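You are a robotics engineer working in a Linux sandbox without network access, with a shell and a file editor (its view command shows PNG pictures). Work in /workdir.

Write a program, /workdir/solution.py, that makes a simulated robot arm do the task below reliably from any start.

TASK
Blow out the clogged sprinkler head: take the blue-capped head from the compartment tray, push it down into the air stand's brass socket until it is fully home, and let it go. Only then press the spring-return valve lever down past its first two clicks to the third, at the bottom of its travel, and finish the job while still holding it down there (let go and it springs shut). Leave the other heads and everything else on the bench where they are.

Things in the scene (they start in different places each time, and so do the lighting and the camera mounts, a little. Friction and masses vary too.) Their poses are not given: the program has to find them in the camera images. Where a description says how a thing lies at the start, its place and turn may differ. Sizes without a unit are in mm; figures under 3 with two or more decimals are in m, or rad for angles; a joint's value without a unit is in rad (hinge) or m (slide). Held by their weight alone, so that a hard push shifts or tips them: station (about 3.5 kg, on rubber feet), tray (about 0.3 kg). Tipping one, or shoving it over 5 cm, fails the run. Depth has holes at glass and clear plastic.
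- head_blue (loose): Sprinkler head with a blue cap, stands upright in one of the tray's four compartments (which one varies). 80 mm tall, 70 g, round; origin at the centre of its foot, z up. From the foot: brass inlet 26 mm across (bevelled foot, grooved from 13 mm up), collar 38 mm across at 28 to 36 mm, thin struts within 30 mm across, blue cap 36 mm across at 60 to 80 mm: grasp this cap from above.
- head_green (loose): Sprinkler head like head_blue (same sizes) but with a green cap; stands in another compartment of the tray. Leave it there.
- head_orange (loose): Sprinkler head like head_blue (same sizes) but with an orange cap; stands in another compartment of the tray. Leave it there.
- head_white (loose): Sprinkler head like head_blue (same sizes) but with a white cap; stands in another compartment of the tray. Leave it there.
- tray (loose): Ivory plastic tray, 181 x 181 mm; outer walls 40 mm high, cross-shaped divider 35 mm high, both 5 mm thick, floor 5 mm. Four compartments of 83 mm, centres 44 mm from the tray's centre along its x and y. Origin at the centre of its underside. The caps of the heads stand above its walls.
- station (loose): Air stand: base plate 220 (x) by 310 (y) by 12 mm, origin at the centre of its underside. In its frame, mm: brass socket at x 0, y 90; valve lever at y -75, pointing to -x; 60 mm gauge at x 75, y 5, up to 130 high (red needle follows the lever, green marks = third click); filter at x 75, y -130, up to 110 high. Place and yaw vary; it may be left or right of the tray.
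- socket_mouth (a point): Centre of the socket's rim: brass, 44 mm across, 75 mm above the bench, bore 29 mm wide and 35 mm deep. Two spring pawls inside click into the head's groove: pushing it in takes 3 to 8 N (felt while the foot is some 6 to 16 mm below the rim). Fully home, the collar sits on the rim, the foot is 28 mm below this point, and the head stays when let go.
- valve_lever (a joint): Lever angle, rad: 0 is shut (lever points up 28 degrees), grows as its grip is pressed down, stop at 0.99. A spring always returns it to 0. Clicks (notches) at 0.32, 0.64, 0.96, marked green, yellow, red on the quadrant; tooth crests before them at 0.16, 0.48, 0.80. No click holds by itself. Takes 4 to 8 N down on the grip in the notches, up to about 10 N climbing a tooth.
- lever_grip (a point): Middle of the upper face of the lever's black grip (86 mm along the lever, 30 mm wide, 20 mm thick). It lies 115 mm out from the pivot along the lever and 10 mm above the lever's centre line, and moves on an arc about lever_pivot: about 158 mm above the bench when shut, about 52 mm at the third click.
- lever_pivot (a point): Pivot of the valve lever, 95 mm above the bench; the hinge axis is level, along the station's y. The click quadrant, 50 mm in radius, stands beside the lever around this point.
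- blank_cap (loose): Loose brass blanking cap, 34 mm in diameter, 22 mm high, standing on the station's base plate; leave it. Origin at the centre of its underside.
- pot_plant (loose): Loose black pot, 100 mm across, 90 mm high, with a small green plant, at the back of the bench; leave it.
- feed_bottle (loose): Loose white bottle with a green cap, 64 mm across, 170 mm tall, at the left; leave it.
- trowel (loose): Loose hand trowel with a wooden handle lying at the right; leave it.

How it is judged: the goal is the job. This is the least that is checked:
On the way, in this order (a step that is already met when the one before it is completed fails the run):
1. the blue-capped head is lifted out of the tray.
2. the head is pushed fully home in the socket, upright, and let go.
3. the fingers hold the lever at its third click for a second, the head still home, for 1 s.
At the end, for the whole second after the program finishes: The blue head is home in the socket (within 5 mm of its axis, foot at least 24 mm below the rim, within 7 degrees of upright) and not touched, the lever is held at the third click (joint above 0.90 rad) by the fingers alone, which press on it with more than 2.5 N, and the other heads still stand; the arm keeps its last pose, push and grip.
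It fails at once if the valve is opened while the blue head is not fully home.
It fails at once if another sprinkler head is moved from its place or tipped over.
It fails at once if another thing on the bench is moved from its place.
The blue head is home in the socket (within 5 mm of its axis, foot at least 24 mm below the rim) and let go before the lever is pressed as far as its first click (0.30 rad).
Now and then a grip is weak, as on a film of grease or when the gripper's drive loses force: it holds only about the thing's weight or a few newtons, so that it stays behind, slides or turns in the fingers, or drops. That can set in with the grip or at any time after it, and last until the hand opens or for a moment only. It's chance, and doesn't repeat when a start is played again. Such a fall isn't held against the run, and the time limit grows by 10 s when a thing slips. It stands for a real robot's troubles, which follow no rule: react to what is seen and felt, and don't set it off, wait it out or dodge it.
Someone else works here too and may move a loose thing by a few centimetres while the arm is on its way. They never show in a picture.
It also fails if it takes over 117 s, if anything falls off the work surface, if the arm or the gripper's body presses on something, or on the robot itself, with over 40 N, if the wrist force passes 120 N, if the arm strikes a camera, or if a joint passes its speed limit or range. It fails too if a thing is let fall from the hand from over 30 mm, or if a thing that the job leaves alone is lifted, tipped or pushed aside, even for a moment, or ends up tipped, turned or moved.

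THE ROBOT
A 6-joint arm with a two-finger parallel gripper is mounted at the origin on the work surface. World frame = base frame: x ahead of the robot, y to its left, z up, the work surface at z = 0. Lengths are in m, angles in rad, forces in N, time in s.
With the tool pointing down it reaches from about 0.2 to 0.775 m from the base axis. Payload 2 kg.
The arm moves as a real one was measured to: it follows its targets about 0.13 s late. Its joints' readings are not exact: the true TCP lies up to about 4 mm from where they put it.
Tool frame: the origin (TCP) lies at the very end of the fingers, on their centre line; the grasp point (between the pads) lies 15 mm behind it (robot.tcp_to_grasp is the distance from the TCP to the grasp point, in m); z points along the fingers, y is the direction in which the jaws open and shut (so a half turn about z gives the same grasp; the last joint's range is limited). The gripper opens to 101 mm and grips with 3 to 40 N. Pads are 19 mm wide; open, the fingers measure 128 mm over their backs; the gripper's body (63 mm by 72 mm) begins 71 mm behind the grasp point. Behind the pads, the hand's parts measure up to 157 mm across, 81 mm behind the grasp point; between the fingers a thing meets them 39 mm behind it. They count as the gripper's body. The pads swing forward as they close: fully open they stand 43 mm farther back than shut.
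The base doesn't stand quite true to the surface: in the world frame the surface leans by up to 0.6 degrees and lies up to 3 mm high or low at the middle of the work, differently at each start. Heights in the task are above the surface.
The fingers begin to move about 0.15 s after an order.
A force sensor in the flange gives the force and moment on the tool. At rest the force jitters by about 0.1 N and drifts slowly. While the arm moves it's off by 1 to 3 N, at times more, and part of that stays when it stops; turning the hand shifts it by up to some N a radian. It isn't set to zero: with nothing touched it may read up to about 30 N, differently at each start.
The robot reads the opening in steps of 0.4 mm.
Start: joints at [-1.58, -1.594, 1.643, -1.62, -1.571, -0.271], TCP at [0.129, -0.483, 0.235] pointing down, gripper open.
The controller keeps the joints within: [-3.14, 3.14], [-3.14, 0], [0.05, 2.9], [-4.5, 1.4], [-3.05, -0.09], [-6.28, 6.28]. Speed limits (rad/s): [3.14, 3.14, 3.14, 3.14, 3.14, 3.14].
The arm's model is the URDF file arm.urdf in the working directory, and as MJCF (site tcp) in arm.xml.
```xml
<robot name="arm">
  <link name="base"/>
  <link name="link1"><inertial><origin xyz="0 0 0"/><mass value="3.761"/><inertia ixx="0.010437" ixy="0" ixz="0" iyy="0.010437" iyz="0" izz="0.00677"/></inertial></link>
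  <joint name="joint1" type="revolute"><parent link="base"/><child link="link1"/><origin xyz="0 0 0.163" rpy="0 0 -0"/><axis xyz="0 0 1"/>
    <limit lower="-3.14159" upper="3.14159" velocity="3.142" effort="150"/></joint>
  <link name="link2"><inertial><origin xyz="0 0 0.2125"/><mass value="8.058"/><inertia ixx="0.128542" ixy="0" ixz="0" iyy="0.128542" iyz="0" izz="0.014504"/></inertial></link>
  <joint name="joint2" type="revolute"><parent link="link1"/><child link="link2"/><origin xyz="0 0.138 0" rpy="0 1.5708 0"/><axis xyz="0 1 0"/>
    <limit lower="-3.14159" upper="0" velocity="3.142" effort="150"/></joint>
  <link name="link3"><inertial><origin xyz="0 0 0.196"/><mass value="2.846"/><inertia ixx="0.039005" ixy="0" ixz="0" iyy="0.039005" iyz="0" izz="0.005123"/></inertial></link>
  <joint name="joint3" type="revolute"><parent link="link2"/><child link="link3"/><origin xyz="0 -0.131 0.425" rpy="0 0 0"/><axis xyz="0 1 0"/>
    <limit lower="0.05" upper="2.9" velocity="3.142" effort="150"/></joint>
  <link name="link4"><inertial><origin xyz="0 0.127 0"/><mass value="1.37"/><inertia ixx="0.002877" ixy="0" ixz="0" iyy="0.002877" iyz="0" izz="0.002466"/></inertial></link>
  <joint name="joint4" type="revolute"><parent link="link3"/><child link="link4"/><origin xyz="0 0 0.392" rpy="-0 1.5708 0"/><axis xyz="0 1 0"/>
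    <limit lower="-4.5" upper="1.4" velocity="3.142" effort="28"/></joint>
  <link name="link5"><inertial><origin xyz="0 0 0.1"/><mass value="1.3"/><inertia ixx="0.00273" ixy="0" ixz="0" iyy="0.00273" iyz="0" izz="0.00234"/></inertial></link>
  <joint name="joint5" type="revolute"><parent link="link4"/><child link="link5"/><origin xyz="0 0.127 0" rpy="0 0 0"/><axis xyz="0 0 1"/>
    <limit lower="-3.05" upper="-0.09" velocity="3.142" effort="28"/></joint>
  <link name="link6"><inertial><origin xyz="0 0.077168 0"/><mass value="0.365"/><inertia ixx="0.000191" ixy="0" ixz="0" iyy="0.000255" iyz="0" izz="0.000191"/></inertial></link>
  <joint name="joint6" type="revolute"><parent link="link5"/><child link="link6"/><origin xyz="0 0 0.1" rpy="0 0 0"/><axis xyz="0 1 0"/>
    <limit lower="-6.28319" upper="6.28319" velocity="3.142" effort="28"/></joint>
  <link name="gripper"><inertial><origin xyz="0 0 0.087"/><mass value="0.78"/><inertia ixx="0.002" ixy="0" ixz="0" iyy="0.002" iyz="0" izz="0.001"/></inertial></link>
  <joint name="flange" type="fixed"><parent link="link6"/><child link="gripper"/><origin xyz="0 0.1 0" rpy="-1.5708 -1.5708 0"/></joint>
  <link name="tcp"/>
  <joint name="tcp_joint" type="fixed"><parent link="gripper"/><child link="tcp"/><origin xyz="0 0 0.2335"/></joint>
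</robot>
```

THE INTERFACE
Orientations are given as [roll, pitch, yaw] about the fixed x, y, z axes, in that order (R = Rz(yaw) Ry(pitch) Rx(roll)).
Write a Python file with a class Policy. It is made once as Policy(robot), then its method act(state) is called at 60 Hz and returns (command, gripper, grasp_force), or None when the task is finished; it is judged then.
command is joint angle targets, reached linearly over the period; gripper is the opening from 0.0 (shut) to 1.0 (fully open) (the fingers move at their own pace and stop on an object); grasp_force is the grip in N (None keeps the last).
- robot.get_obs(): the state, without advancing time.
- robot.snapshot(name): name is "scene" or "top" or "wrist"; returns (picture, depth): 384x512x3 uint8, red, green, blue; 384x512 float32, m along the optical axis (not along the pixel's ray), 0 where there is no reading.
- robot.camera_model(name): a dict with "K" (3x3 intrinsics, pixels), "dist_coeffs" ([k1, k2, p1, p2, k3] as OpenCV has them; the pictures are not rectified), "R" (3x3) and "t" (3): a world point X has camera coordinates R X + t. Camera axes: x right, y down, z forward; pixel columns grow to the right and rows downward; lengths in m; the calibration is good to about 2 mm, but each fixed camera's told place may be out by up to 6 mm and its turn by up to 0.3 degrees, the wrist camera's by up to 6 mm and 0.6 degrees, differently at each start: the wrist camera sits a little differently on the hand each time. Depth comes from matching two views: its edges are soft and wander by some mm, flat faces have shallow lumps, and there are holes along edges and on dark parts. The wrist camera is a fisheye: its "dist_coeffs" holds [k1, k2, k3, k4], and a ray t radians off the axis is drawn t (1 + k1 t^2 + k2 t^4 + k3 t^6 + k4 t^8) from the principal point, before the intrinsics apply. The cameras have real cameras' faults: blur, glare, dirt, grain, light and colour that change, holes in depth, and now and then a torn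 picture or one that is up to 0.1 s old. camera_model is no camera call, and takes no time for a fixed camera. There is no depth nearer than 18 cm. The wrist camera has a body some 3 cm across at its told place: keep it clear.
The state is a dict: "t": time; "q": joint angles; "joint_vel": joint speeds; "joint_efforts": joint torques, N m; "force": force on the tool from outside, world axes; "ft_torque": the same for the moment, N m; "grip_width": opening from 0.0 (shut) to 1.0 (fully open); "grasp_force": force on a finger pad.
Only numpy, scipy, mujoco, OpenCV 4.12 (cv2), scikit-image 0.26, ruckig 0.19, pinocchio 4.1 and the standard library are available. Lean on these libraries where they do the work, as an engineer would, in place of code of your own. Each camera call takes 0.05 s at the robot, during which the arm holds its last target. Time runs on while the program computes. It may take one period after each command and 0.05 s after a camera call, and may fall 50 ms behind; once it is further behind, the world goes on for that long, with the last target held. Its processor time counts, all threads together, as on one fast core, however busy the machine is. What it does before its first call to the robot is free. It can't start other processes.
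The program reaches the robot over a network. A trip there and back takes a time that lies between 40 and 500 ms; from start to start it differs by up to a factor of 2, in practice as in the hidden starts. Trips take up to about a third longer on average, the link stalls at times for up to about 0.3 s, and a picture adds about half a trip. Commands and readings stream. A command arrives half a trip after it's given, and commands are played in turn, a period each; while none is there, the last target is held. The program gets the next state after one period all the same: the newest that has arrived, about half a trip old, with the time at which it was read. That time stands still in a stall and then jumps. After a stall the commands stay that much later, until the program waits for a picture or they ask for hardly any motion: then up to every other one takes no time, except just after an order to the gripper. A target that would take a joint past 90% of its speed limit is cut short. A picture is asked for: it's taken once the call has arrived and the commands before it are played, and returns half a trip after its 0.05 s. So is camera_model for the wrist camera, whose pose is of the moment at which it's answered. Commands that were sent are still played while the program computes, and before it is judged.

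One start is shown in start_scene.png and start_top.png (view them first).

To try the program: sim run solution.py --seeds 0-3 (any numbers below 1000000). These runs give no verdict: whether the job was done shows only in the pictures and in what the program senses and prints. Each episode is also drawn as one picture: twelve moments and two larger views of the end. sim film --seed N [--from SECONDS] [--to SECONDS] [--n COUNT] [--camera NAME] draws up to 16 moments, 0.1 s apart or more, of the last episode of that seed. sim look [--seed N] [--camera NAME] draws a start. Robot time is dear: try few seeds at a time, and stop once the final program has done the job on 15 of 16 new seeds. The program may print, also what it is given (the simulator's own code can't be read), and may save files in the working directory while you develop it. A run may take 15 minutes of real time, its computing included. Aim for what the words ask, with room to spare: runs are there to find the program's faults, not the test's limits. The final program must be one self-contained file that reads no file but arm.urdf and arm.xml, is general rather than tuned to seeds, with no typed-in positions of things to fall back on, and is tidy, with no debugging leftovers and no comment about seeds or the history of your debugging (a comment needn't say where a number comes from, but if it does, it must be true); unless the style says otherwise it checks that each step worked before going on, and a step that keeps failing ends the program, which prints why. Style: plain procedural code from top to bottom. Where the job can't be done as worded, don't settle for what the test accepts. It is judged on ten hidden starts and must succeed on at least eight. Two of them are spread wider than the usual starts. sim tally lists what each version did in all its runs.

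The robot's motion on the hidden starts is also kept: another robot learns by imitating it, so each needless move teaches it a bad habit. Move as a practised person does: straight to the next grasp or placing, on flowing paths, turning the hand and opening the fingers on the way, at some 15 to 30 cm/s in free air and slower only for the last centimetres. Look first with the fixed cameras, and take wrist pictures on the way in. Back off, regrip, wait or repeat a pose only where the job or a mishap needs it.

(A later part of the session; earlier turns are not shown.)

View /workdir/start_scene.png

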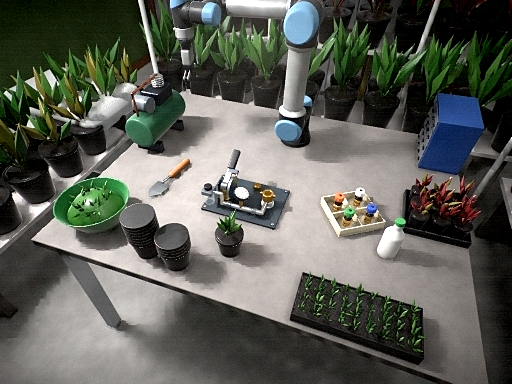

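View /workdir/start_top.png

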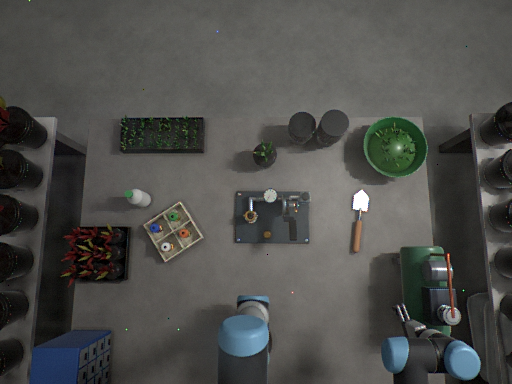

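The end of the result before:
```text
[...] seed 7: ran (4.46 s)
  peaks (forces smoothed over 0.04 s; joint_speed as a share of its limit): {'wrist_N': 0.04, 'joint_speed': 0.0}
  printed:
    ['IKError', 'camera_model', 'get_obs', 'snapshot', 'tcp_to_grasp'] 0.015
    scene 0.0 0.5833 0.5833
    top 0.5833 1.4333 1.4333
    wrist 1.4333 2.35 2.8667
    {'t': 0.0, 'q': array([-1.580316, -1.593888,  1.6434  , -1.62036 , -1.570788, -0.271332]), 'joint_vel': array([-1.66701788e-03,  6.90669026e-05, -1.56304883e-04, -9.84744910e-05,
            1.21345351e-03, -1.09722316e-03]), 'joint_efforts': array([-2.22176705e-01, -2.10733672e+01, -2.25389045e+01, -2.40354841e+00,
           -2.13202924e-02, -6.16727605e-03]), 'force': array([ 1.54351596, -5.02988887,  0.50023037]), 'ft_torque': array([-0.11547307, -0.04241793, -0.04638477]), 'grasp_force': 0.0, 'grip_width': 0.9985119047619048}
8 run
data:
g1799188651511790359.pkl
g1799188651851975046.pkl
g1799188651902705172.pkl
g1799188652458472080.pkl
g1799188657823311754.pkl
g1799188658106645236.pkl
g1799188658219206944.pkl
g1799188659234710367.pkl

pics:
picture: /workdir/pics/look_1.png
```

```bash
cd /workdir; cat > dev/v1.py <<'E'
import pickle,glob,numpy as np,cv2,mujoco
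np.set_printoptions(precision=4,suppress=True)
m=mujoco.MjModel.from_xml_path('arm.xml');dd=mujoco.MjData(m)
tops=[];sc=[]
for f in sorted(glob.glob('data/g*.pkl')):
    d=pickle.load(open(f,'rb'))
    dd.qpos[:]=d['st']['q'];mujoco.mj_kinematics(m,dd)
    p=dd.site_xpos[0];R=dd.site_xmat[0].reshape(3,3)
    print(f,d['st']['force'])
    for n in ('scene','top','wrist'):
        c=d[n][2]
        C=-np.array(c['R']).T@c['t']
        print(n,C,np.array(c['K'])[[0,1,0,1],[0,1,2,2]],np.array(c['dist_coeffs']))
    print('hand', R.T@(C-p)); print(R.T@np.array(c['R']).T)
    tops.append(cv2.resize(d['top'][0][110:310,90:420],None,fx=2,fy=2,interpolation=cv2.INTER_CUBIC))
    sc.append(cv2.resize(d['scene'][0][110:310,120:450],None,fx=2,fy=2,interpolation=cv2.INTER_CUBIC))
print(R,p,c.keys())
for n,a in(('t',tops),('s',sc)):
    cv2.imwrite('pics/m_%s.png'%n,np.vstack([np.hstack(a[i:i+2]) for i in range(0,8,2)])[...,::-1])
E
python3 dev/v1.py
```

View /workdir/pics/m_t.png

View /workdir/pics/m_s.png

View /workdir/pics/look_1.png

```text
data/g1799188651511790359.pkl [2.6043 0.2195 0.6924]
scene [1.4088 0.2449 0.9789] [330.72 330.72 251.74 197.9 ] [0.05 0.   0.   0.   0.  ]
top [ 0.3616 -0.0257  1.3919] [328.0427 328.0427 255.5    191.5   ] [0. 0. 0. 0. 0.]
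wrist [ 0.157  -0.5731  0.4074] [338.72   339.5733 255.5    191.5   ] [ 0.37    1.0895 -2.0858  0.9109]
hand [ 0.0942 -0.0033 -0.1724]
[[-0.0007 -0.9117 -0.4109]
 [ 1.     -0.0006 -0.0004]
 [ 0.0001 -0.4109  0.9117]]
data/g1799188651851975046.pkl [ 0.6572 -5.3912 -2.2898]
scene [1.4105 0.2361 0.9397] [330.72 330.72 251.74 197.9 ] [0.05 0.   0.   0.   0.  ]
top [ 0.3625 -0.0211  1.392 ] [328.0427 328.0427 255.5    191.5   ] [0. 0. 0. 0. 0.]
wrist [ 0.157  -0.573   0.4074] [338.72   339.5733 255.5    191.5   ] [ 0.37    1.0895 -2.0858  0.9109]
hand [ 0.0942 -0.0033 -0.1724]
[[-0.0007 -0.9117 -0.4109]
 [ 1.     -0.0006 -0.0004]
 [ 0.0001 -0.4109  0.9117]]
data/g1799188651902705172.pkl [ 3.0049  5.2984 -8.8445]
scene [1.4001 0.2515 0.9892] [330.72 330.72 251.74 197.9 ] [0.05 0.   0.   0.   0.  ]
top [ 0.3687 -0.0401  1.3718] [328.0427 328.0427 255.5    191.5   ] [0. 0. 0. 0. 0.]
wrist [ 0.157  -0.573   0.4074] [338.72   339.5733 255.5    191.5   ] [ 0.37    1.0895 -2.0858  0.9109]
hand [ 0.0942 -0.0033 -0.1724]
[[-0.0008 -0.9117 -0.4108]
 [ 1.     -0.0006 -0.0004]
 [ 0.0001 -0.4108  0.9117]]
data/g1799188652458472080.pkl [-0.2289 -1.7748 -7.6806]
scene [1.4175 0.2564 0.9738] [330.72 330.72 251.74 197.9 ] [0.05 0.   0.   0.   0.  ]
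top [ 0.3599 -0.0146  1.3946] [328.0427 328.0427 255.5    191.5   ] [0. 0. 0. 0. 0.]
wrist [ 0.157  -0.573   0.4074] [338.72   339.5733 255.5    191.5   ] [ 0.37    1.0895 -2.0858  0.9109]
hand [ 0.0942 -0.0033 -0.1724]
[[-0.0007 -0.9117 -0.4108]
 [ 1.     -0.0006 -0.0004]
 [ 0.0002 -0.4108  0.9117]]
data/g1799188657823311754.pkl [-6.7423 -0.7731 -1.9192]
scene [1.4217 0.2745 0.9694] [330.72 330.72 251.74 197.9 ] [0.05 0.   0.   0.   0.  ]
top [ 0.3602 -0.0325  1.3979] [328.0427 328.0427 255.5    191.5   ] [0. 0. 0. 0. 0.]
wrist [ 0.157  -0.573   0.4074] [338.72   339.5733 255.5    191.5   ] [ 0.37    1.0895 -2.0858  0.9109]
hand [ 0.0942 -0.0033 -0.1724]
[[-0.0007 -0.9117 -0.4108]
 [ 1.     -0.0006 -0.0004]
 [ 0.0001 -0.4108  0.9117]]
data/g1799188658106645236.pkl [ 1.014  -6.1598 -1.2762]
scene [1.4064 0.2365 0.9723] [330.72 330.72 251.74 197.9 ] [0.05 0.   0.   0.   0.  ]
top [ 0.3612 -0.0219  1.3805] [328.0427 328.0427 255.5    191.5   ] [0. 0. 0. 0. 0.]
wrist [ 0.157  -0.573   0.4074] [338.72   339.5733 255.5    191.5   ] [ 0.37    1.0895 -2.0858  0.9109]
hand [ 0.0942 -0.0033 -0.1724]
[[-0.0008 -0.9117 -0.4109]
 [ 1.     -0.0006 -0.0004]
 [ 0.0001 -0.4109  0.9117]]
data/g1799188658219206944.pkl [-2.5688  7.2023  0.7623]
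scene [1.4085 0.2495 0.9747] [330.72 330.72 251.74 197.9 ] [0.05 0.   0.   0.   0.  ]
top [ 0.3979 -0.0385  1.3874] [328.0427 328.0427 255.5    191.5   ] [0. 0. 0. 0. 0.]
wrist [ 0.157  -0.573   0.4074] [338.72   339.5733 255.5    191.5   ] [ 0.37    1.0895 -2.0858  0.9109]
hand [ 0.0942 -0.0034 -0.1724]
[[-0.0006 -0.9117 -0.4109]
 [ 1.     -0.0005 -0.0004]
 [ 0.0002 -0.4109  0.9117]]
data/g1799188659234710367.pkl [ 1.5435 -5.0299  0.5002]
scene [1.3897 0.2321 0.9534] [330.72 330.72 251.74 197.9 ] [0.05 0.   0.   0.   0.  ]
top [ 0.3413 -0.0425  1.3744] [328.0427 328.0427 255.5    191.5   ] [0. 0. 0. 0. 0.]
wrist [ 0.157  -0.573   0.4074] [338.72   339.5733 255.5    191.5   ] [ 0.37    1.0895 -2.0858  0.9109]
hand [ 0.0942 -0.0034 -0.1724]
[[-0.0007 -0.9117 -0.4109]
 [ 1.     -0.0006 -0.0004]
 [ 0.0002 -0.4109  0.9117]]
[[ 0.2588 -0.9659  0.    ]
 [-0.9659 -0.2588 -0.    ]
 [ 0.      0.     -1.    ]] [ 0.1294 -0.483   0.235 ] dict_keys(['K', 'dist_coeffs', 'R', 't'])
```

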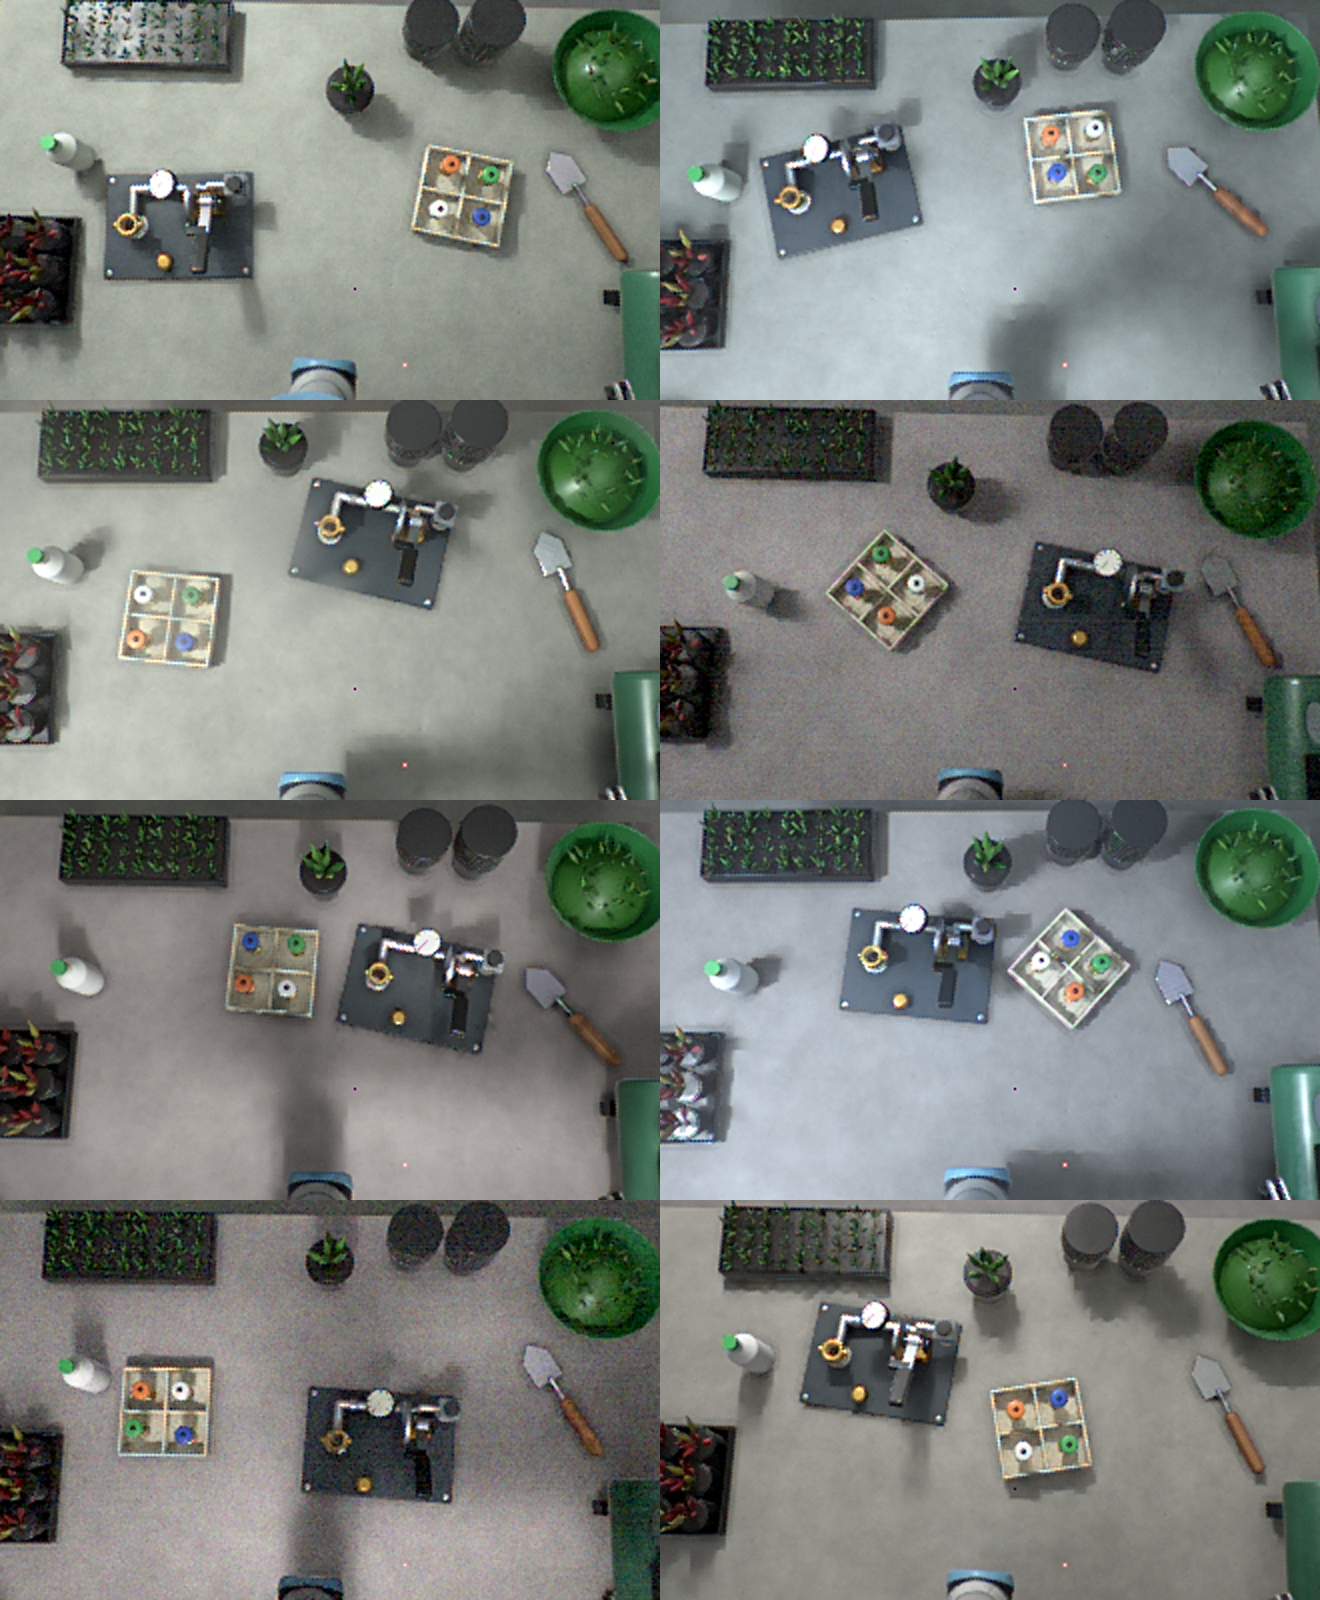

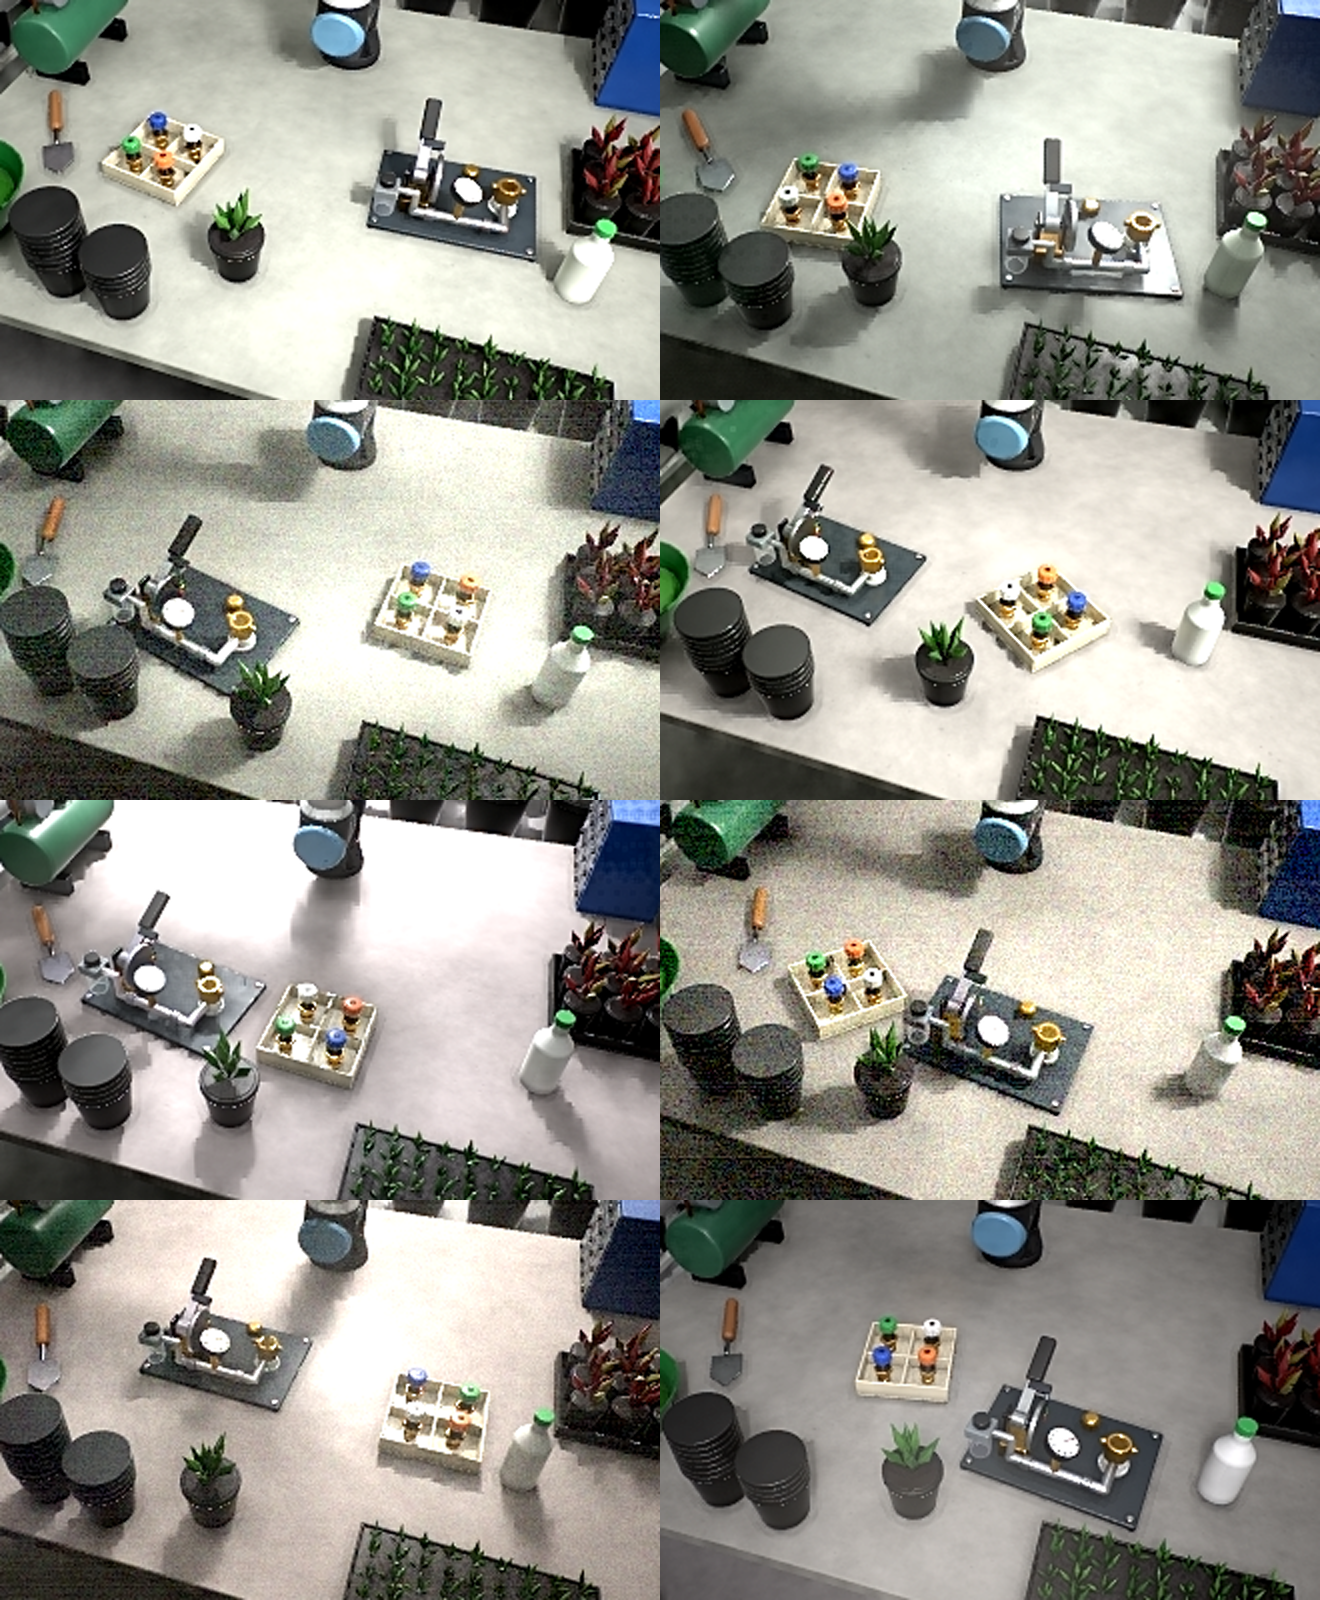

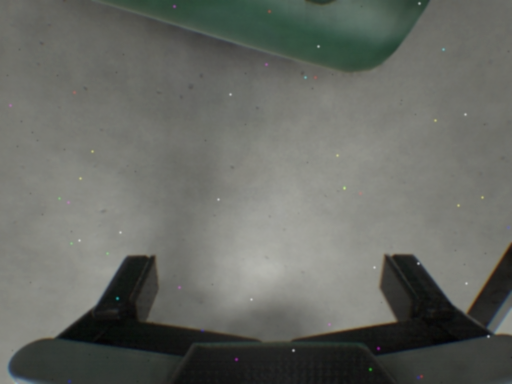

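```bash
cd /workdir; cat > dev/v2.py <<'E'
import pickle,glob,numpy as np,cv2
out=[]
for f in sorted(glob.glob('data/g*.pkl'))[:6]:
    d=pickle.load(open(f,'rb'))
    im,dep,c=d['top']
    K=np.array(c['K']);R=np.array(c['R']);t=np.array(c['t'])
    v,u=np.mgrid[:384,:512]
    P=(np.dstack([(u-K[0,2])/K[0,0]*dep,(v-K[1,2])/K[1,1]*dep,dep])-t)@R
    z=P[...,2]
    col=cv2.applyColorMap(np.clip((z+0.02)/0.16*255,0,255).astype(np.uint8),cv2.COLORMAP_TURBO);col[dep==0]=0
    out.append(cv2.resize(col[110:310,90:420],None,fx=2,fy=2,interpolation=0))
    print(np.median(z[255:280,180:350]),z[255:280,180:350].std())
cv2.imwrite('pics/m_d.png',np.vstack([np.hstack(out[i:i+2]) for i in range(0,6,2)]))
w=[]
for f in sorted(glob.glob('data/g*.pkl')):
    d=pickle.load(open(f,'rb'));w.append(d['wrist'][0][190:])
cv2.imwrite('pics/m_w.png',np.vstack([np.hstack(w[i:i+2]) for i in range(0,8,2)])[...,::-1])
E
python3 dev/v2.py
```

View /workdir/pics/m_d.png

View /workdir/pics/m_w.png

```text
-0.0030633122423238076 0.08549369865699637
-0.0031417478117666715 0.08280447352986002
0.00635636788229064 0.09115575014682628
0.003447430433842332 0.09287959203577048
0.0025712188015598945 0.10461268475657794
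-0.0001616810421594013 0.1077190397651504
```

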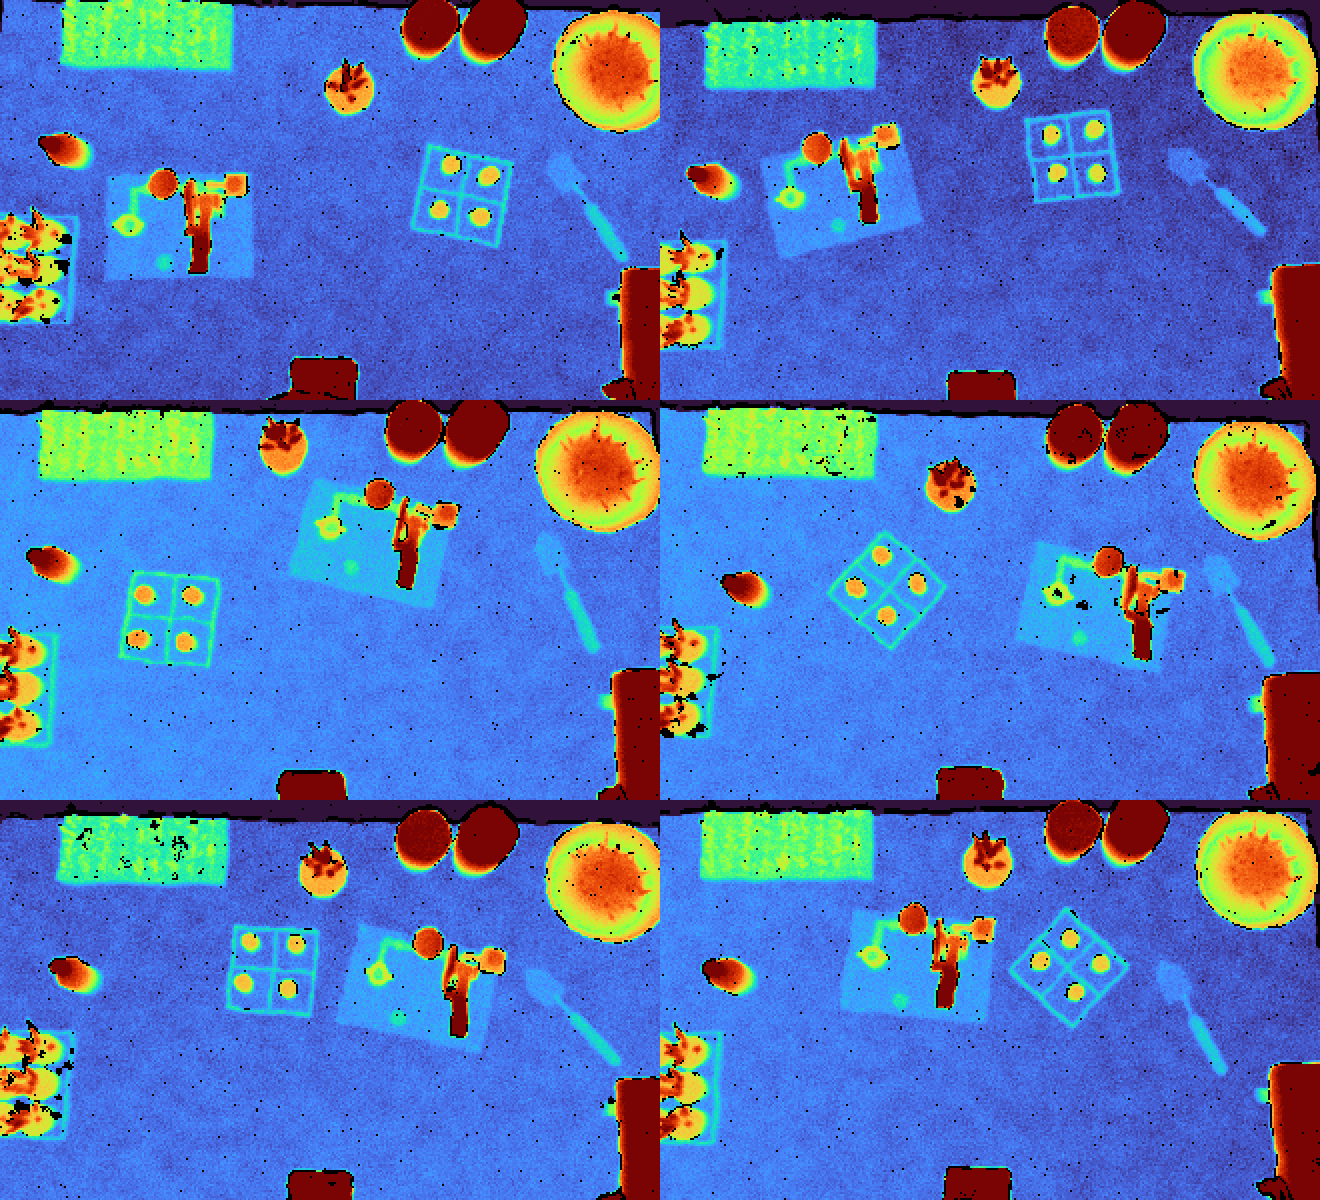

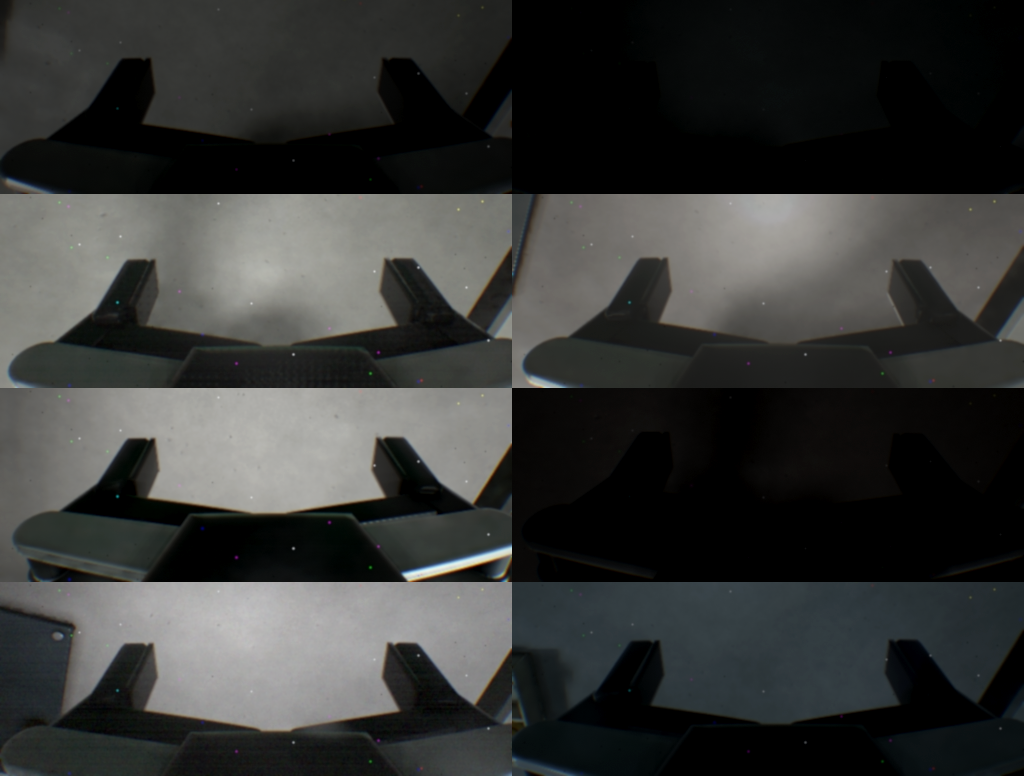

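```bash
cd /workdir; cat > dev/v3.py <<'E'
import pickle,glob,numpy as np,cv2,time
from scipy import ndimage,optimize
np.set_printoptions(precision=4,suppress=True)
def cloud(dep,c):
    K=np.array(c['K']);R=np.array(c['R']);t=np.array(c['t'])
    v,u=np.mgrid[:384,:512]
    return (np.dstack([(u-K[0,2])/K[0,0]*dep,(v-K[1,2])/K[1,1]*dep,dep])-t)@R
def model(x,y):
    h=np.where((abs(x)<.11)&(abs(y)<.155),.012,0.)
    h[np.hypot(x,y-.09)<.022]=.07
    h[np.hypot(x-.075,y-.005)<.03]=.12
    h[np.hypot(x-.075,y+.13)<.02]=.10
    h[(abs(x-.04)<.04)&(abs(y+.075)<.03)]=.11
    m=(abs(y+.075)<.015)&(x>-.1)&(x<.03);h[m]=(.106+(.035-x)*.53)[m]
    return h
acc=[];col=[]
for f in sorted(glob.glob('data/g*.pkl')):
    d=pickle.load(open(f,'rb'))
    im,dep,c=d['top'];P=cloud(dep,c)
    w=d['wrist'];print('wrist',np.percentile(w[0][:200],[5,50,95]),(w[1][:200]>0).mean())
    ok=(dep>0)&(P[...,0]>.15)&(P[...,0]<.85)&(abs(P[...,1])<.6);p=P[ok];cc=im[ok]
    A=np.c_[p[:,:2],np.ones(len(p))];pl=np.array([0,0,np.median(p[abs(p[:,2])<.03,2])])
    for tol in(.015,.008,.005,.005):
        m=abs(p[:,2]-A@pl)<tol;pl=np.linalg.lstsq(A[m],p[m,2],rcond=None)[0]
    h=p[:,2]-A@pl
    t0=time.time()
    gx,gy=np.mgrid[-.12:.1201:.005,-.165:.1651:.005];T=model(gx,gy).astype('f4');best=(1e9,)
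    H=np.full((281,281),np.nan,'f4');o=np.argsort(h);ij=np.round((p[o,:2]-[-.2,-.7])/.005).astype(int);H[ij[:,0],ij[:,1]]=h[o]
    H=H[tuple(ndimage.distance_transform_edt(np.isnan(H),return_distances=False,return_indices=True))]
    for a in np.radians(np.arange(-60,61,1)):
        Rm=np.array([[np.cos(a),-np.sin(a)],[np.sin(a),np.cos(a)]])
        Hr=ndimage.affine_transform(H,Rm,140-Rm@[140,140],order=1)
        s=cv2.matchTemplate(np.sqrt(Hr.clip(0.003)),np.sqrt(T.clip(0.003)),cv2.TM_SQDIFF);k=np.unravel_index(s.argmin(),s.shape)
        if s[k]<best[0]:best=(s[k],a,Rm@(np.array(k)+[24,33]-140)*.005+[.5,0])
    x0=np.r_[best[2],best[1]]
    near=np.hypot(*(p[:,:2]-x0[:2]).T)<.23
    def loc(x,pp):return (pp[:,:2]-x[:2])@np.array([[np.cos(x[2]),-np.sin(x[2])],[np.sin(x[2]),np.cos(x[2])]])
    lo=near&(h<.02)
    def res(x):
        l=loc(x,p[lo]);sd=np.maximum(abs(l[:,0])-.11,abs(l[:,1])-.155);return h[lo]-.012/(1+np.exp(sd/.002))
    x=optimize.least_squares(res,x0,x_scale=[.001,.001,.01]).x
    print(pl,h[m].std(),best[0],x0,x)
    acc.append(np.c_[loc(x,p[near]),h[near]]);col.append(cc[near])
a=np.vstack(acc);col=np.vstack(col)
img=np.zeros((1100,1000,3),np.uint8);cm=cv2.applyColorMap(np.clip(a[:,2]/.19*255,0,255).astype(np.uint8)[:,None],cv2.COLORMAP_TURBO)[:,0]
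for q,k in zip(a,cm):cv2.circle(img,(int(500-q[1]*2500),int(320-q[0]*2500)),2,k.tolist(),-1) if abs(q[0])<.125 else 0
for q in a[abs(a[:,1]+.075)<.009]:cv2.circle(img,(int(500+q[0]*2500),int(1095-q[2]*2500)),1,(255,255,255),-1)
cv2.imwrite('pics/st.png',img)
g=a[(abs(a[:,1]+.075)<.008)&(a[:,0]<-.035)&(a[:,0]>-.075)&(a[:,2]>.12)]
print(np.polyfit(g[:,0],g[:,2],1), np.median(g[:,0]+(g[:,2]-.095-.01/np.cos(.489))/np.tan(.489)))
g=a[(a[:,2]>.15)&(abs(a[:,0])<.12)&(abs(a[:,1])<.15)];print(np.percentile(g[:,0],[0.5,2]),np.percentile(g[:,1],[2,50,98]),g[:,2].max())
E
python3 dev/v3.py
```

View /workdir/pics/st.png

```text
wrist [19. 41. 52.] 0.9659765625
[ 0.0093 -0.0001 -0.0055] 0.002471832413429234 16.00547 [0.4486 0.3127 0.0524] [0.4495 0.3098 0.0481]
wrist [0. 0. 7.] 0.861962890625
[-0.0093  0.0048 -0.0001] 0.0024643033620356416 15.772728 [0.5572 0.308  0.2443] [0.5553 0.3044 0.233 ]
wrist [ 67. 110. 138.] 0.9923046875
[-0.0003  0.007   0.0073] 0.0024244827456948457 12.605988 [ 0.6595 -0.1227 -0.192 ] [ 0.6547 -0.1202 -0.2453]
wrist [ 58.  91. 145.] 0.991015625
[0.0048 0.0071 0.0026] 0.0024492488965880826 15.448326 [ 0.5308 -0.2607 -0.192 ] [ 0.526  -0.2604 -0.2117]
wrist [ 76. 133. 163.] 0.9930078125
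[-0.0072 -0.0021  0.0047] 0.002461196720516743 13.113754 [ 0.5641 -0.2025 -0.1571] [ 0.5625 -0.2018 -0.2165]
wrist [0. 2. 8.] 0.875634765625
[0.0004 0.0093 0.0006] 0.0024589616410389545 12.016571 [ 0.5988  0.1234 -0.0698] [ 0.5982  0.1208 -0.1138]
wrist [ 76. 127. 158.] 0.99279296875
[-0.0069 -0.0024  0.0087] 0.002453138314019864 12.720795 [ 0.4476 -0.1391 -0.0175] [ 0.4445 -0.1398 -0.0488]
wrist [20. 50. 69.] 0.9751171875
[ 0.0087  0.0074 -0.0044] 0.002441152054652733 14.859673 [ 0.6037  0.2291 -0.1222] [ 0.6023  0.2255 -0.1414]
[-0.5374  0.1263] 0.03855068203463079
[-0.0979 -0.0974] [-0.0872 -0.0751 -0.0624] 0.18122782574500837
```

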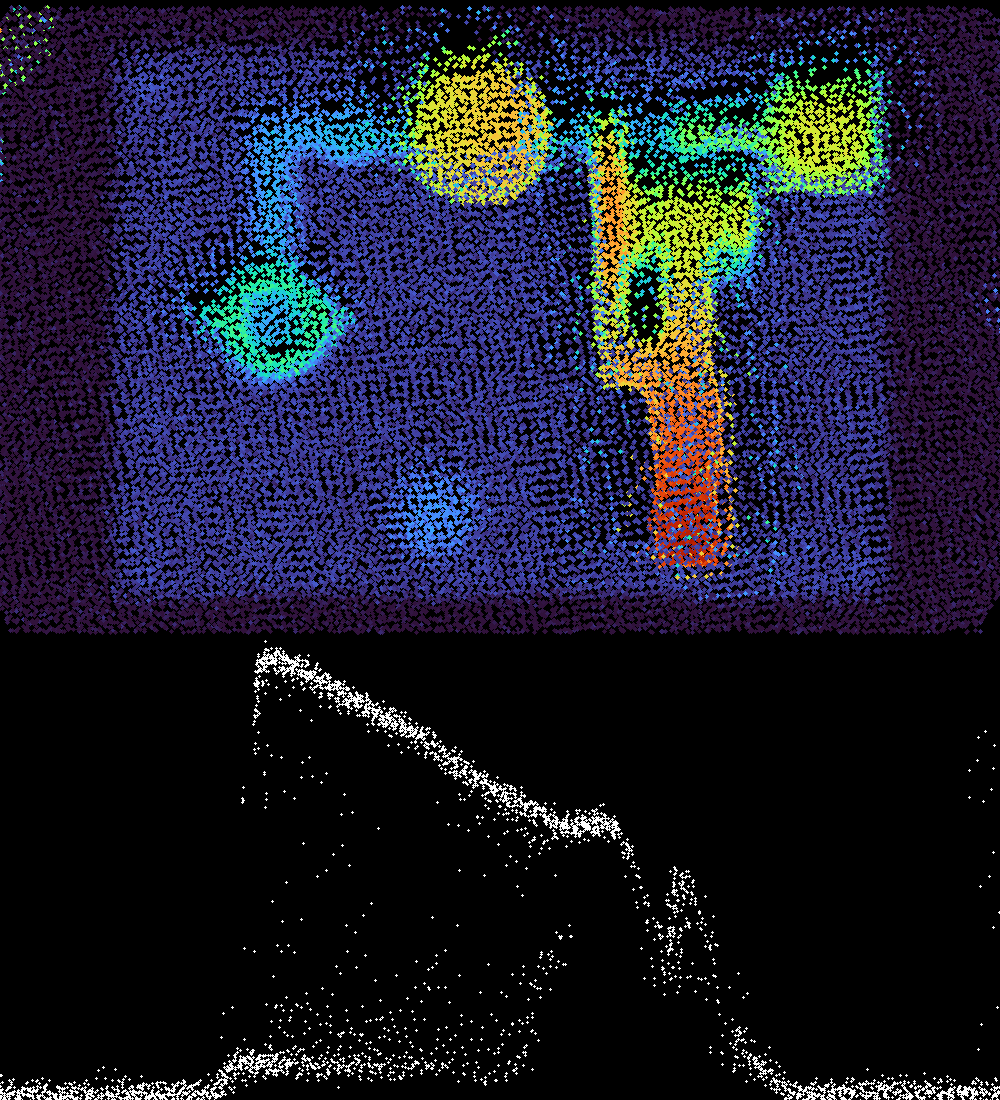

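```bash
cd /workdir; cat > dev/base.py <<'E'
from types import SimpleNamespace

import cv2
import mujoco
import numpy as np
import ruckig
from scipy import interpolate, ndimage, optimize
from scipy.spatial.transform import Rotation, Slerp

cv2.setNumThreads(1)
PERIOD = 1 / 60
UP = np.array([0.0, 0.0, 1.0])
FULL_OPENING = 0.101
CELL = 0.005
MAP_CENTRE = np.array([0.5, 0.0])
MAP_HALF = 140

def turn(yaw):
    return Rotation.from_euler("z", yaw).as_matrix()

def pointing_down(yaw):
    return turn(yaw) @ np.diag([1.0, -1.0, -1.0])

def forward(arm, q):
    arm.data.qpos[:] = q
    mujoco.mj_kinematics(arm.model, arm.data)
    return arm.data.site_xpos[0].copy(), arm.data.site_xmat[0].reshape(3, 3).copy()

def command(arm, pos, rot):
    jac = np.zeros((6, 6))
    q = arm.q.copy()
    for _ in range(3):
        at, facing = forward(arm, q)
        mujoco.mj_comPos(arm.model, arm.data)
        mujoco.mj_jacSite(arm.model, arm.data, jac[:3], jac[3:], 0)
        error = np.r_[pos - at, cv2.Rodrigues(rot @ facing.T)[0].ravel()]
        q += np.linalg.solve(jac.T @ jac + 1e-6 * np.eye(6), jac.T @ error)
    arm.q, arm.pos, arm.rot = q, np.array(pos), rot
    return q, arm.opening / FULL_OPENING, arm.grip

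def hold(arm, seconds):
    for _ in range(round(seconds / PERIOD)):
        yield command(arm, arm.pos, arm.rot)

def glide(arm, points, rot=None, speed=0.28):
    points = np.array([arm.pos, *points])
    degree = min(2, len(points) - 1)
    knots = np.r_[np.zeros(degree), np.linspace(0, 1, len(points) - degree + 1), np.ones(degree)]
    path = interpolate.BSpline(knots, points, degree)(np.linspace(0, 1, 400))
    along = np.r_[0, np.cumsum(np.linalg.norm(np.diff(path, axis=0), axis=1))]
    ends = Rotation.from_matrix([arm.rot, arm.rot if rot is None else rot])
    length = max(along[-1], 0.2 * (ends[0].inv() * ends[1]).magnitude(), 1e-4)
    ask = ruckig.InputParameter(1)
    ask.target_position = [length]
    ask.max_velocity, ask.max_acceleration, ask.max_jerk = [speed], [0.7], [5.0]
    profile = ruckig.Trajectory(1)
    ruckig.Ruckig(1).calculate(ask, profile)
    times = np.arange(PERIOD, profile.duration + PERIOD, PERIOD)
    shares = np.clip([profile.at_time(t)[0][0] / length for t in times], 0, 1)
    places = np.array([np.interp(shares * along[-1], along, axis) for axis in path.T]).T
    for pos, facing in zip(places, Slerp([0, 1], ends)(shares).as_matrix()):
        yield command(arm, pos, facing)

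def pixel_rays(camera, fisheye):
    pixels = np.mgrid[:384, :512][::-1].reshape(2, -1).T.astype(np.float64)[:, None].copy()
    undistort = cv2.fisheye.undistortPoints if fisheye else cv2.undistortPoints
    flat = undistort(pixels, np.array(camera["K"], float), np.array(camera["dist_coeffs"], float))
    return np.dstack([flat.reshape(384, 512, 2), np.ones((384, 512))])

def fit_bench(p):
    A = np.c_[p[:, :2], np.ones(len(p))]
    plane = np.array([0, 0, np.median(p[abs(p[:, 2]) < .03, 2])])
    for tol in (.015, .008, .005, .005):
        m = abs(p[:, 2] - A @ plane) < tol
        plane = np.linalg.lstsq(A[m], p[m, 2], rcond=None)[0]
    return plane

def station_heights(x, y):
    h = np.where((abs(x) < .11) & (abs(y) < .155), .012, 0.)
    h[np.hypot(x, y - .09) < .022] = .07
    h[np.hypot(x - .075, y - .005) < .03] = .12
    h[np.hypot(x - .075, y + .13) < .024] = .10
    h[(abs(x - .04) < .02) & (abs(y + .072) < .028)] = .105
    h[(abs(x - .04) < .05) & (abs(y + .044) < .006)] = .13
    m = (abs(y + .075) < .016) & (x > -.098) & (x < .03)
    h[m] = (.106 + (.039 - x) * .53)[m]
    return h

def height_map(p):
    H = np.full((2 * MAP_HALF + 1,) * 2, np.nan, np.float32)
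    p = p[np.argsort(p[:, 2])]
    i, j = (np.round((p[:, :2] - MAP_CENTRE) / CELL).astype(int) + MAP_HALF).T
    H[i, j] = p[:, 2]
    return H[tuple(ndimage.distance_transform_edt(np.isnan(H), return_distances=False, return_indices=True))]

def find_station(p):
    H = np.sqrt(height_map(p).clip(.003))
    gx, gy = np.mgrid[-24:25, -33:34] * CELL
    T = np.sqrt(station_heights(gx, gy).clip(.003)).astype('f4')
    best = (1e9,)
    for a in np.radians(np.arange(-90, 91, 5)):
        Rm = turn(a)[:2, :2]
        Hr = ndimage.affine_transform(H, Rm, 140 - Rm @ [140, 140], order=1)
        s = cv2.matchTemplate(Hr, T, cv2.TM_SQDIFF); k = np.unravel_index(s.argmin(), s.shape)
        if s[k] < best[0]: best = (s[k], a, Rm @ (np.array(k) + [24, 33] - 140) * .005 + [.5, 0])
    lo = p[(np.hypot(*(p[:, :2] - best[2]).T) < .23) & (p[:, 2] < .02)]
    def res(x):
        l = (lo[:, :2] - x[:2]) @ turn(x[2])[:2, :2]
        sd = np.maximum(abs(l[:, 0]) - .11, abs(l[:, 1]) - .155)
        return lo[:, 2] - .012 / (1 + np.exp(sd / .002))
    return optimize.least_squares(res, np.r_[best[2], best[1]], x_scale=[.001, .001, .01]).x

def job(arm):
    r = arm.robot
    c = r.camera_model('top'); im, dep = r.snapshot('top')
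    r.camera_model('wrist')
    P = (pixel_rays(c, False) * dep[..., None] - c['t']) @ np.array(c['R'])
    ok = (dep > 0) & (P[..., 0] > .15) & (P[..., 0] < .85) & (abs(P[..., 1]) < .6)
    p = P[ok]; col = im[ok].astype(float)
    pl = fit_bench(p); p[:, 2] -= p[:, :2] @ pl[:2] + pl[2]
    st = find_station(p)
    b = p[(col[:, 2] > 1.4 * col[:, 0]) & (col[:, 2] > 1.3 * col[:, 1]) & (col[:,2]>60) & (abs(p[:, 2] - .075) < .02)]
    cap = np.r_[np.median(b[:, :2], axis=0), .08]
    print(st, cap, len(b))
    arm.opening = .065
    R = pointing_down(st[2])
    def pic(tag):
        yield from hold(arm, .3)
        r.tag = tag
        r.snapshot('wrist')
    yield from glide(arm, [np.r_[cap[:2], .25], cap + .025 * UP], R)
    yield from pic('cap')
    S = np.r_[st[:2], 0] + turn(st[2]) @ [0, .09, .075]
    G = np.r_[st[:2], 0] + turn(st[2]) @ [-.06, -.075, .158]
    arm.opening = .036
    L = S + .09 * UP - .02 * R[:, 0]
    yield from glide(arm, [np.r_[cap[:2], .27], np.r_[L[:2], .27], L], R)
    yield from pic('socket')
    arm.opening = 0
    yield from glide(arm, [np.r_[L[:2], .21], np.r_[(G + S)[:2] / 2, .21]], R)
    yield from pic('mid')
    yield from glide(arm, [G + .035 * UP], R)
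    yield from pic('lever')

class Policy:
    def __init__(self, robot):
        model = mujoco.MjModel.from_xml_path("arm.xml")
        arm = self.arm = SimpleNamespace(robot=robot, model=model, data=mujoco.MjData(model), opening=FULL_OPENING, grip=25.)
        arm.q = np.array(robot.get_obs()['q'])
        arm.pos, arm.rot = forward(arm, arm.q)
        self.steps = job(arm)
    def act(self, state):
        self.arm.state = state
        return next(self.steps, None)
E
cat > dev/tail.py <<'E'

# ---- logging harness (development only)
import pickle as _pk, time as _tm, traceback as _tb
_Inner = Policy
class _Rob:
    def __init__(s, r, log): s.r=r; s.log=log; s.tag=''; s.tcp_to_grasp=r.tcp_to_grasp
    def get_obs(s): return s.r.get_obs()
    def snapshot(s, n):
        o=s.r.snapshot(n); s.log['pics'].append(dict(name=n,tag=s.tag,im=o[0],dep=o[1],st=s.r.get_obs(),k=len(s.log['steps']))); return o
    def camera_model(s, n):
        c=s.r.camera_model(n); s.log['cams'][n]=c; s.log['camq']=s.r.get_obs()['q'] if n=='wrist' else s.log.get('camq'); return c
class Policy:
    def __init__(s, robot):
        s.log=dict(pics=[],cams={},steps=[]); s.p=_Inner(_Rob(robot,s.log)); s.mem={}
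    def act(s, st):
        try: o=s.p.act(st)
        except Exception: print(_tb.format_exc()); o=None
        if o is not None and '_inject' in globals(): o=_inject(s,st,o)
        s.log['steps'].append((st,o))
        if o is None or (len(s.log['steps'])%300==0 and _PART):
            s.mem.setdefault('f','data/%s_%04d.pkl'%(_TAG,abs(s.log['cams']['top']['t'][0]*1e6)%10000))
            _pk.dump(s.log,open(s.mem['f'],'wb'))
            if o is None: print('log',s.mem['f'])
        return o
E
cat > dev/go.sh <<'E'
#!/bin/bash
# go.sh source tag seeds [inject]
cd /workdir; (cat $1; echo; echo "_TAG='$2'; _PART=True"; [ -n "$4" ] && cat $4; cat dev/tail.py) > dev/run_$2.py; sim run dev/run_$2.py --seeds $3
E
chmod +x dev/go.sh; dev/go.sh dev/base.py a 0,1,3,5; ls pics
```

```text
seed 0: ran (13.85 s, 0.18 s of it while the program computed)
  peaks (forces smoothed over 0.04 s; joint_speed as a share of its limit): {'wrist_N': 1.63, 'joint_speed': 0.3}
  printed:
    [ 0.65479253 -0.12063642 -0.24352568] [0.44569976 0.24667454 0.08      ] 41
    log data/a_1668.pkl
seed 1: ran (13.33 s, 0.17 s of it while the program computed)
  peaks (forces smoothed over 0.04 s; joint_speed as a share of its limit): {'wrist_N': 1.15, 'joint_speed': 0.2}
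  printed:
    [0.55588825 0.30370619 0.22869811] [ 0.57615574 -0.15107379  0.08      ] 69
    log data/a_8153.pkl
seed 3: ran (13.03 s, 0.17 s of it while the program computed)
  peaks (forces smoothed over 0.04 s; joint_speed as a share of its limit): {'wrist_N': 1.19, 'joint_speed': 0.2}
  printed:
    [0.44884245 0.30994987 0.04857986] [ 0.47452992 -0.3101548   0.08      ] 62
    log data/a_3059.pkl
seed 5: ran (12.89 s, 0.17 s of it while the program computed)
  peaks (forces smoothed over 0.04 s; joint_speed as a share of its limit): {'wrist_N': 1.38, 'joint_speed': 0.19}
  printed:
    [ 0.59815954  0.12121412 -0.10713841] [ 0.63867215 -0.18570999  0.08      ] 89
    log data/a_4422.pkl
seed 0 drawn, picture: /workdir/pics/film_12_0.png
seed 1 drawn, picture: /workdir/pics/film_12_1.png
seed 3 drawn, picture: /workdir/pics/film_12_3.png
seed 5 drawn, picture: /workdir/pics/film_12_5.png
4 run
film_12_0.png
film_12_1.png
film_12_3.png
film_12_5.png
look_1.png
m_d.png
m_s.png
m_t.png
m_w.png
st.png
```

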